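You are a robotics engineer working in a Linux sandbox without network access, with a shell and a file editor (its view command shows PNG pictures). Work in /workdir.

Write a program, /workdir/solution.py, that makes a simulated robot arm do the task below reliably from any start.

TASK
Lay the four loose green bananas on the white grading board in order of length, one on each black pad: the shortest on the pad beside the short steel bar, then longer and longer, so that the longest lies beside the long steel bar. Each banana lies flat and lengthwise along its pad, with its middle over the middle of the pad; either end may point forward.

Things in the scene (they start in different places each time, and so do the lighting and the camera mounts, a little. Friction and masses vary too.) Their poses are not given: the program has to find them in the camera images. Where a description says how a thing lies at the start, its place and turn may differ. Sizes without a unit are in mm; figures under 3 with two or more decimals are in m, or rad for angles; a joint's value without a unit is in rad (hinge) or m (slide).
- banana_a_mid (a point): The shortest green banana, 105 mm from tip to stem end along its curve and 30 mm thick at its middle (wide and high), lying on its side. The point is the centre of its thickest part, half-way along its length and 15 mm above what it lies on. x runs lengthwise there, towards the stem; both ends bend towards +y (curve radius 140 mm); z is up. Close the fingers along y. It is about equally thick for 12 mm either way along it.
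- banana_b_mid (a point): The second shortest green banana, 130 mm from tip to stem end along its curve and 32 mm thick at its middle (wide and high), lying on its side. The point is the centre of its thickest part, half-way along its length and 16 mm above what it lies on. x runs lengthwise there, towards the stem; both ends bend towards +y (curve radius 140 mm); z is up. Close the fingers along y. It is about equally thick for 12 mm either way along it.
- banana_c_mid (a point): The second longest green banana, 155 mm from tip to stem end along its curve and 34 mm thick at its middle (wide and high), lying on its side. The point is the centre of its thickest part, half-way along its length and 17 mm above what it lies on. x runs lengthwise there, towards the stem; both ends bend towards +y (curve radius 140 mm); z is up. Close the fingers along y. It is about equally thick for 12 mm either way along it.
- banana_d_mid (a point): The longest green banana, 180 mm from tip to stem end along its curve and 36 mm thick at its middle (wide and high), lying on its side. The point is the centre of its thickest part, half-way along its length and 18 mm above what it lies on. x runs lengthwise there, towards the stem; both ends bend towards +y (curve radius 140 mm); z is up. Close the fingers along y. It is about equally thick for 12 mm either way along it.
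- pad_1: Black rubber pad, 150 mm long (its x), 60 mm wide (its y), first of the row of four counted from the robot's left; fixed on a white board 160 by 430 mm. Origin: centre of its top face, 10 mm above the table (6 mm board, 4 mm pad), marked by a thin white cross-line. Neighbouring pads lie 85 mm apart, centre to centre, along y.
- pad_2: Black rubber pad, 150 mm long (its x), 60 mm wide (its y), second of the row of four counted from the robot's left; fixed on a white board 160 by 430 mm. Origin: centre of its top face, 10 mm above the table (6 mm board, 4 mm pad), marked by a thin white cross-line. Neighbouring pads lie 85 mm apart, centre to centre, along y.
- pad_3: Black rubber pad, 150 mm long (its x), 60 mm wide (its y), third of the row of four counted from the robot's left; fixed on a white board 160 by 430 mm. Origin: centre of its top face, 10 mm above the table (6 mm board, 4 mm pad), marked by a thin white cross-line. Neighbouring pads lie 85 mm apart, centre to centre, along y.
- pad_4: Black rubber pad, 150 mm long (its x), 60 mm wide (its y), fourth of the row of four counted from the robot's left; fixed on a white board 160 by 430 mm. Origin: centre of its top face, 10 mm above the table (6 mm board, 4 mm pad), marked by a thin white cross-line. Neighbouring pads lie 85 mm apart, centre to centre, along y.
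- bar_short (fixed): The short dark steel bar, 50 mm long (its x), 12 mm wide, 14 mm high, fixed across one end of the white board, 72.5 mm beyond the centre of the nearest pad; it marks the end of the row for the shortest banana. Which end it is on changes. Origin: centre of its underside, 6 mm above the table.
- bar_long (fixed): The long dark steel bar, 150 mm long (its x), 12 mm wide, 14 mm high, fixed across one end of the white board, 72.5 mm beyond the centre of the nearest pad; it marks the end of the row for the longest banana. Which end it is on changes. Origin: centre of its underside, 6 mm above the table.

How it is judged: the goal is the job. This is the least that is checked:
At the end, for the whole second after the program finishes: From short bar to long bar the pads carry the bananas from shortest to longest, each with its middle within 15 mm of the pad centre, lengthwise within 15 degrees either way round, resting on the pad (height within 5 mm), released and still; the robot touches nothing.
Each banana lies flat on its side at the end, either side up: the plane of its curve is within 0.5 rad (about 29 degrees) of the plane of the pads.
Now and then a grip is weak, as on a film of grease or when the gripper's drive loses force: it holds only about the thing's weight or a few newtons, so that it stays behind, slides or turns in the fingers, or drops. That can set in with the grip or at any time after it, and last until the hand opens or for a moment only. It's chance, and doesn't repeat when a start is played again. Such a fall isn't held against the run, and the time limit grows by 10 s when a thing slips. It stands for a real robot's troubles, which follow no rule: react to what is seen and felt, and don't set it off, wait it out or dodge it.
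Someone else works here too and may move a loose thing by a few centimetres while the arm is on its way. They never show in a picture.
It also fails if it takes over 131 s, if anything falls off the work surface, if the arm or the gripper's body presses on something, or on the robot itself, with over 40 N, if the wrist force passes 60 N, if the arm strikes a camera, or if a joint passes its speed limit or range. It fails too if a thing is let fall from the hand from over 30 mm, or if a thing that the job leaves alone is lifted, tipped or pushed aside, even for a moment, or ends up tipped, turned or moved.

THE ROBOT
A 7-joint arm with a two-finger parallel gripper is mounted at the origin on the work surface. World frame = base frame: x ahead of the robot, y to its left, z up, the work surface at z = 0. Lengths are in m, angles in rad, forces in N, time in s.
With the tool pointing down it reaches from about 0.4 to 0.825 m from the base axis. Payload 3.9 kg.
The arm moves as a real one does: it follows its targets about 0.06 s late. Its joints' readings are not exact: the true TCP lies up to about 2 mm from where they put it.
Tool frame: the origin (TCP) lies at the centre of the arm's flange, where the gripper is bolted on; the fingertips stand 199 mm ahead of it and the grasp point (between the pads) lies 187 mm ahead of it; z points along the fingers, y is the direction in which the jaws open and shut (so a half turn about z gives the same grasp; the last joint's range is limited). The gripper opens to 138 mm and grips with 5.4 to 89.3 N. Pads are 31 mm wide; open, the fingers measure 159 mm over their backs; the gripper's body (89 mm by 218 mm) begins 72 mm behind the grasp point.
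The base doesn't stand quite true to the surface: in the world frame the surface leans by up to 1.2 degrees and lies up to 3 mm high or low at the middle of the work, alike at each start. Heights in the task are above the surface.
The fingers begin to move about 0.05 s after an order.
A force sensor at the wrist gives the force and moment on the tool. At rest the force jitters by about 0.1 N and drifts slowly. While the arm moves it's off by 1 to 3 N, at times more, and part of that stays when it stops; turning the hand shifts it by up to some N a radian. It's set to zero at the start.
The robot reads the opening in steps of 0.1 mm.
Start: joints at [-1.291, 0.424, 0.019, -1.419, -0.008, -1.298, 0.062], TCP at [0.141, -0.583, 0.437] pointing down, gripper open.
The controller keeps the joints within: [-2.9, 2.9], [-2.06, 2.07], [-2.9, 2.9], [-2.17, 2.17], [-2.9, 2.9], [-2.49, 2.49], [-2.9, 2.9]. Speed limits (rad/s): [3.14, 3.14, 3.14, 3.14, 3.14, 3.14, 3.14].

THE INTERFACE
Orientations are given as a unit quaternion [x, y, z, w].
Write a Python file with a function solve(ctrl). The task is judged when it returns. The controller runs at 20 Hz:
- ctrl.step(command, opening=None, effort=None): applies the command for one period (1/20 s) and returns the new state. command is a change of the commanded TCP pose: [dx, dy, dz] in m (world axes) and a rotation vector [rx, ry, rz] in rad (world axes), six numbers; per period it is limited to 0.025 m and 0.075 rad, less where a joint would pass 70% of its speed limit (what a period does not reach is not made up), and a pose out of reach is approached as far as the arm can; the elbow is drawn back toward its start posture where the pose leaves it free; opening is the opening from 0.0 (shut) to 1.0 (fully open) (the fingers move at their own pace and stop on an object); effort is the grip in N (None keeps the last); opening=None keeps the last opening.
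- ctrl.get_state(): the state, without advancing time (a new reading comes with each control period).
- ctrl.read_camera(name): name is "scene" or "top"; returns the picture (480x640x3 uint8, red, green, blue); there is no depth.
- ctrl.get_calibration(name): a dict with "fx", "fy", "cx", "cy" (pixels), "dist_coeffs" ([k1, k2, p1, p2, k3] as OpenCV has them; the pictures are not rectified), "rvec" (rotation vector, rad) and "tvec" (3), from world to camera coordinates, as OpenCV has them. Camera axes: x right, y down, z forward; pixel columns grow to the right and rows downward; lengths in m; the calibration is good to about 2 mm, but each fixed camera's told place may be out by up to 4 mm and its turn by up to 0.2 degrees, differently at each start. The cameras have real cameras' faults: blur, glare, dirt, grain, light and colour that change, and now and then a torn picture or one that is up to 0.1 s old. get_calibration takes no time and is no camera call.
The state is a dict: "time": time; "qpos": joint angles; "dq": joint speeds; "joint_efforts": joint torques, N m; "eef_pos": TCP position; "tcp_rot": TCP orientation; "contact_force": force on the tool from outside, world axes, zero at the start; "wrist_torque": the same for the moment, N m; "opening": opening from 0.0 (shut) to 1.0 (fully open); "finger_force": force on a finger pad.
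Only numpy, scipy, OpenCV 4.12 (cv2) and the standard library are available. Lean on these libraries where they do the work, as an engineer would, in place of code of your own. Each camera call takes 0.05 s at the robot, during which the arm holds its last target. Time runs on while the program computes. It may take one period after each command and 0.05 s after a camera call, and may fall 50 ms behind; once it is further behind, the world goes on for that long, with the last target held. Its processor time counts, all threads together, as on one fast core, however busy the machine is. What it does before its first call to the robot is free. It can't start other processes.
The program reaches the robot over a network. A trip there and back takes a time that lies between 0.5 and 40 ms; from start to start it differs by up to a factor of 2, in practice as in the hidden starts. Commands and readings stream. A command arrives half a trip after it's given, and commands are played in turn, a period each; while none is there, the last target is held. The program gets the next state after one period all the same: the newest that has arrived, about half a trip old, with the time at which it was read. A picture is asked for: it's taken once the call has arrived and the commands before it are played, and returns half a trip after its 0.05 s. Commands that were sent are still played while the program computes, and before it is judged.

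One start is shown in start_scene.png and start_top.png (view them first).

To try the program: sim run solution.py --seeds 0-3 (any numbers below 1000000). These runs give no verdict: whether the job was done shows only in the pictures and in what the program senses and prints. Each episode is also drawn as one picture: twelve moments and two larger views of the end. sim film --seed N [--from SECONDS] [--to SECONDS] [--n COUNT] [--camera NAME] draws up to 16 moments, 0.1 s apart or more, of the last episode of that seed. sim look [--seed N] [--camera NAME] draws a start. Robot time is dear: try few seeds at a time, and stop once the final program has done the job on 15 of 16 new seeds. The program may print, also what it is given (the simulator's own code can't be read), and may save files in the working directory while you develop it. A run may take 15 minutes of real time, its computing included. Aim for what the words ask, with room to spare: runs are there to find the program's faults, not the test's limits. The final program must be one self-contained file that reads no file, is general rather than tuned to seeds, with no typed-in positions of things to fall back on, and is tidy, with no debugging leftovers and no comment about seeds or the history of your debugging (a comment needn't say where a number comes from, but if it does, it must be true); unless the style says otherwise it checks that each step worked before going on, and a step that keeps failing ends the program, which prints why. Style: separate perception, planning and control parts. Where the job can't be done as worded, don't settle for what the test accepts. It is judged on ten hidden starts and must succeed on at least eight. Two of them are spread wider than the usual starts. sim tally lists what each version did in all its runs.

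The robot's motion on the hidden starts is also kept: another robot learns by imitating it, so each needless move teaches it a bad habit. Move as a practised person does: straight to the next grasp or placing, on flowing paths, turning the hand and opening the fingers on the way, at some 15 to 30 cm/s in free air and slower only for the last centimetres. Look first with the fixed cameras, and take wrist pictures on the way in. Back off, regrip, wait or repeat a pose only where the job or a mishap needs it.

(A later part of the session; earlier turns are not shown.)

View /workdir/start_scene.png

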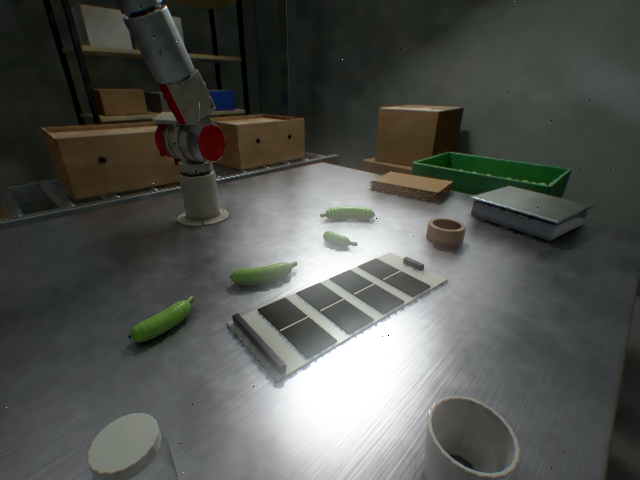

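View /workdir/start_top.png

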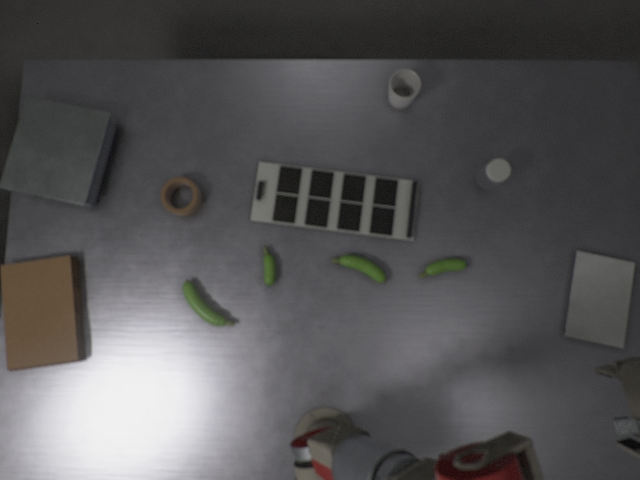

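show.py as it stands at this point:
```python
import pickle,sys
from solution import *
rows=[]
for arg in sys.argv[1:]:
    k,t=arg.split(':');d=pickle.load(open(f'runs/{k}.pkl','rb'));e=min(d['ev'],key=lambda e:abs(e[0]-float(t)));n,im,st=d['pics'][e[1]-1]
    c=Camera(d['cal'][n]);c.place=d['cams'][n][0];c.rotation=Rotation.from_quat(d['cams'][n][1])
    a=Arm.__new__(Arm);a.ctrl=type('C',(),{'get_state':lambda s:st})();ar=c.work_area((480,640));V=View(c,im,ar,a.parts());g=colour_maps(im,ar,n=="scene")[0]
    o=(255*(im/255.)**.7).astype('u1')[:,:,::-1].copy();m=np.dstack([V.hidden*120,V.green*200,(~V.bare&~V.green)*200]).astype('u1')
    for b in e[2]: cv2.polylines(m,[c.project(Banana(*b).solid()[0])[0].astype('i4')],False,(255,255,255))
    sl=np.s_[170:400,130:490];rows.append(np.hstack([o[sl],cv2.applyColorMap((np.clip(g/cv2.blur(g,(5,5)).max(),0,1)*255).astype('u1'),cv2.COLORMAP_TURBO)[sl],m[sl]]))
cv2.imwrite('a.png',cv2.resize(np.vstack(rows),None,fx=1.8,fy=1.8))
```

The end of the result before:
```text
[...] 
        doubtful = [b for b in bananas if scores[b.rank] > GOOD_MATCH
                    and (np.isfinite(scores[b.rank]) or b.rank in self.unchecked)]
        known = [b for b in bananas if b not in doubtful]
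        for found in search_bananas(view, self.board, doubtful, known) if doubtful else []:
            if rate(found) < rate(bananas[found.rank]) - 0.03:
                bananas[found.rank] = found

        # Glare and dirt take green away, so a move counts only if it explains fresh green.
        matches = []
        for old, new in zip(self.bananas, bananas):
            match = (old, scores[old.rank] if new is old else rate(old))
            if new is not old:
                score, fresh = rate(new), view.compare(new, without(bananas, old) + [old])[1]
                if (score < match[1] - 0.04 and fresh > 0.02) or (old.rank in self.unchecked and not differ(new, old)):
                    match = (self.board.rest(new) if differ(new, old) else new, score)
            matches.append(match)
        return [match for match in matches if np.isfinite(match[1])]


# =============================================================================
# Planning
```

```bash
cd /workdir; python3 show.py 0.0147:10.03 0.0212:10.23 0.0212:3.57 0.0233:28.76
```

View /workdir/a.png

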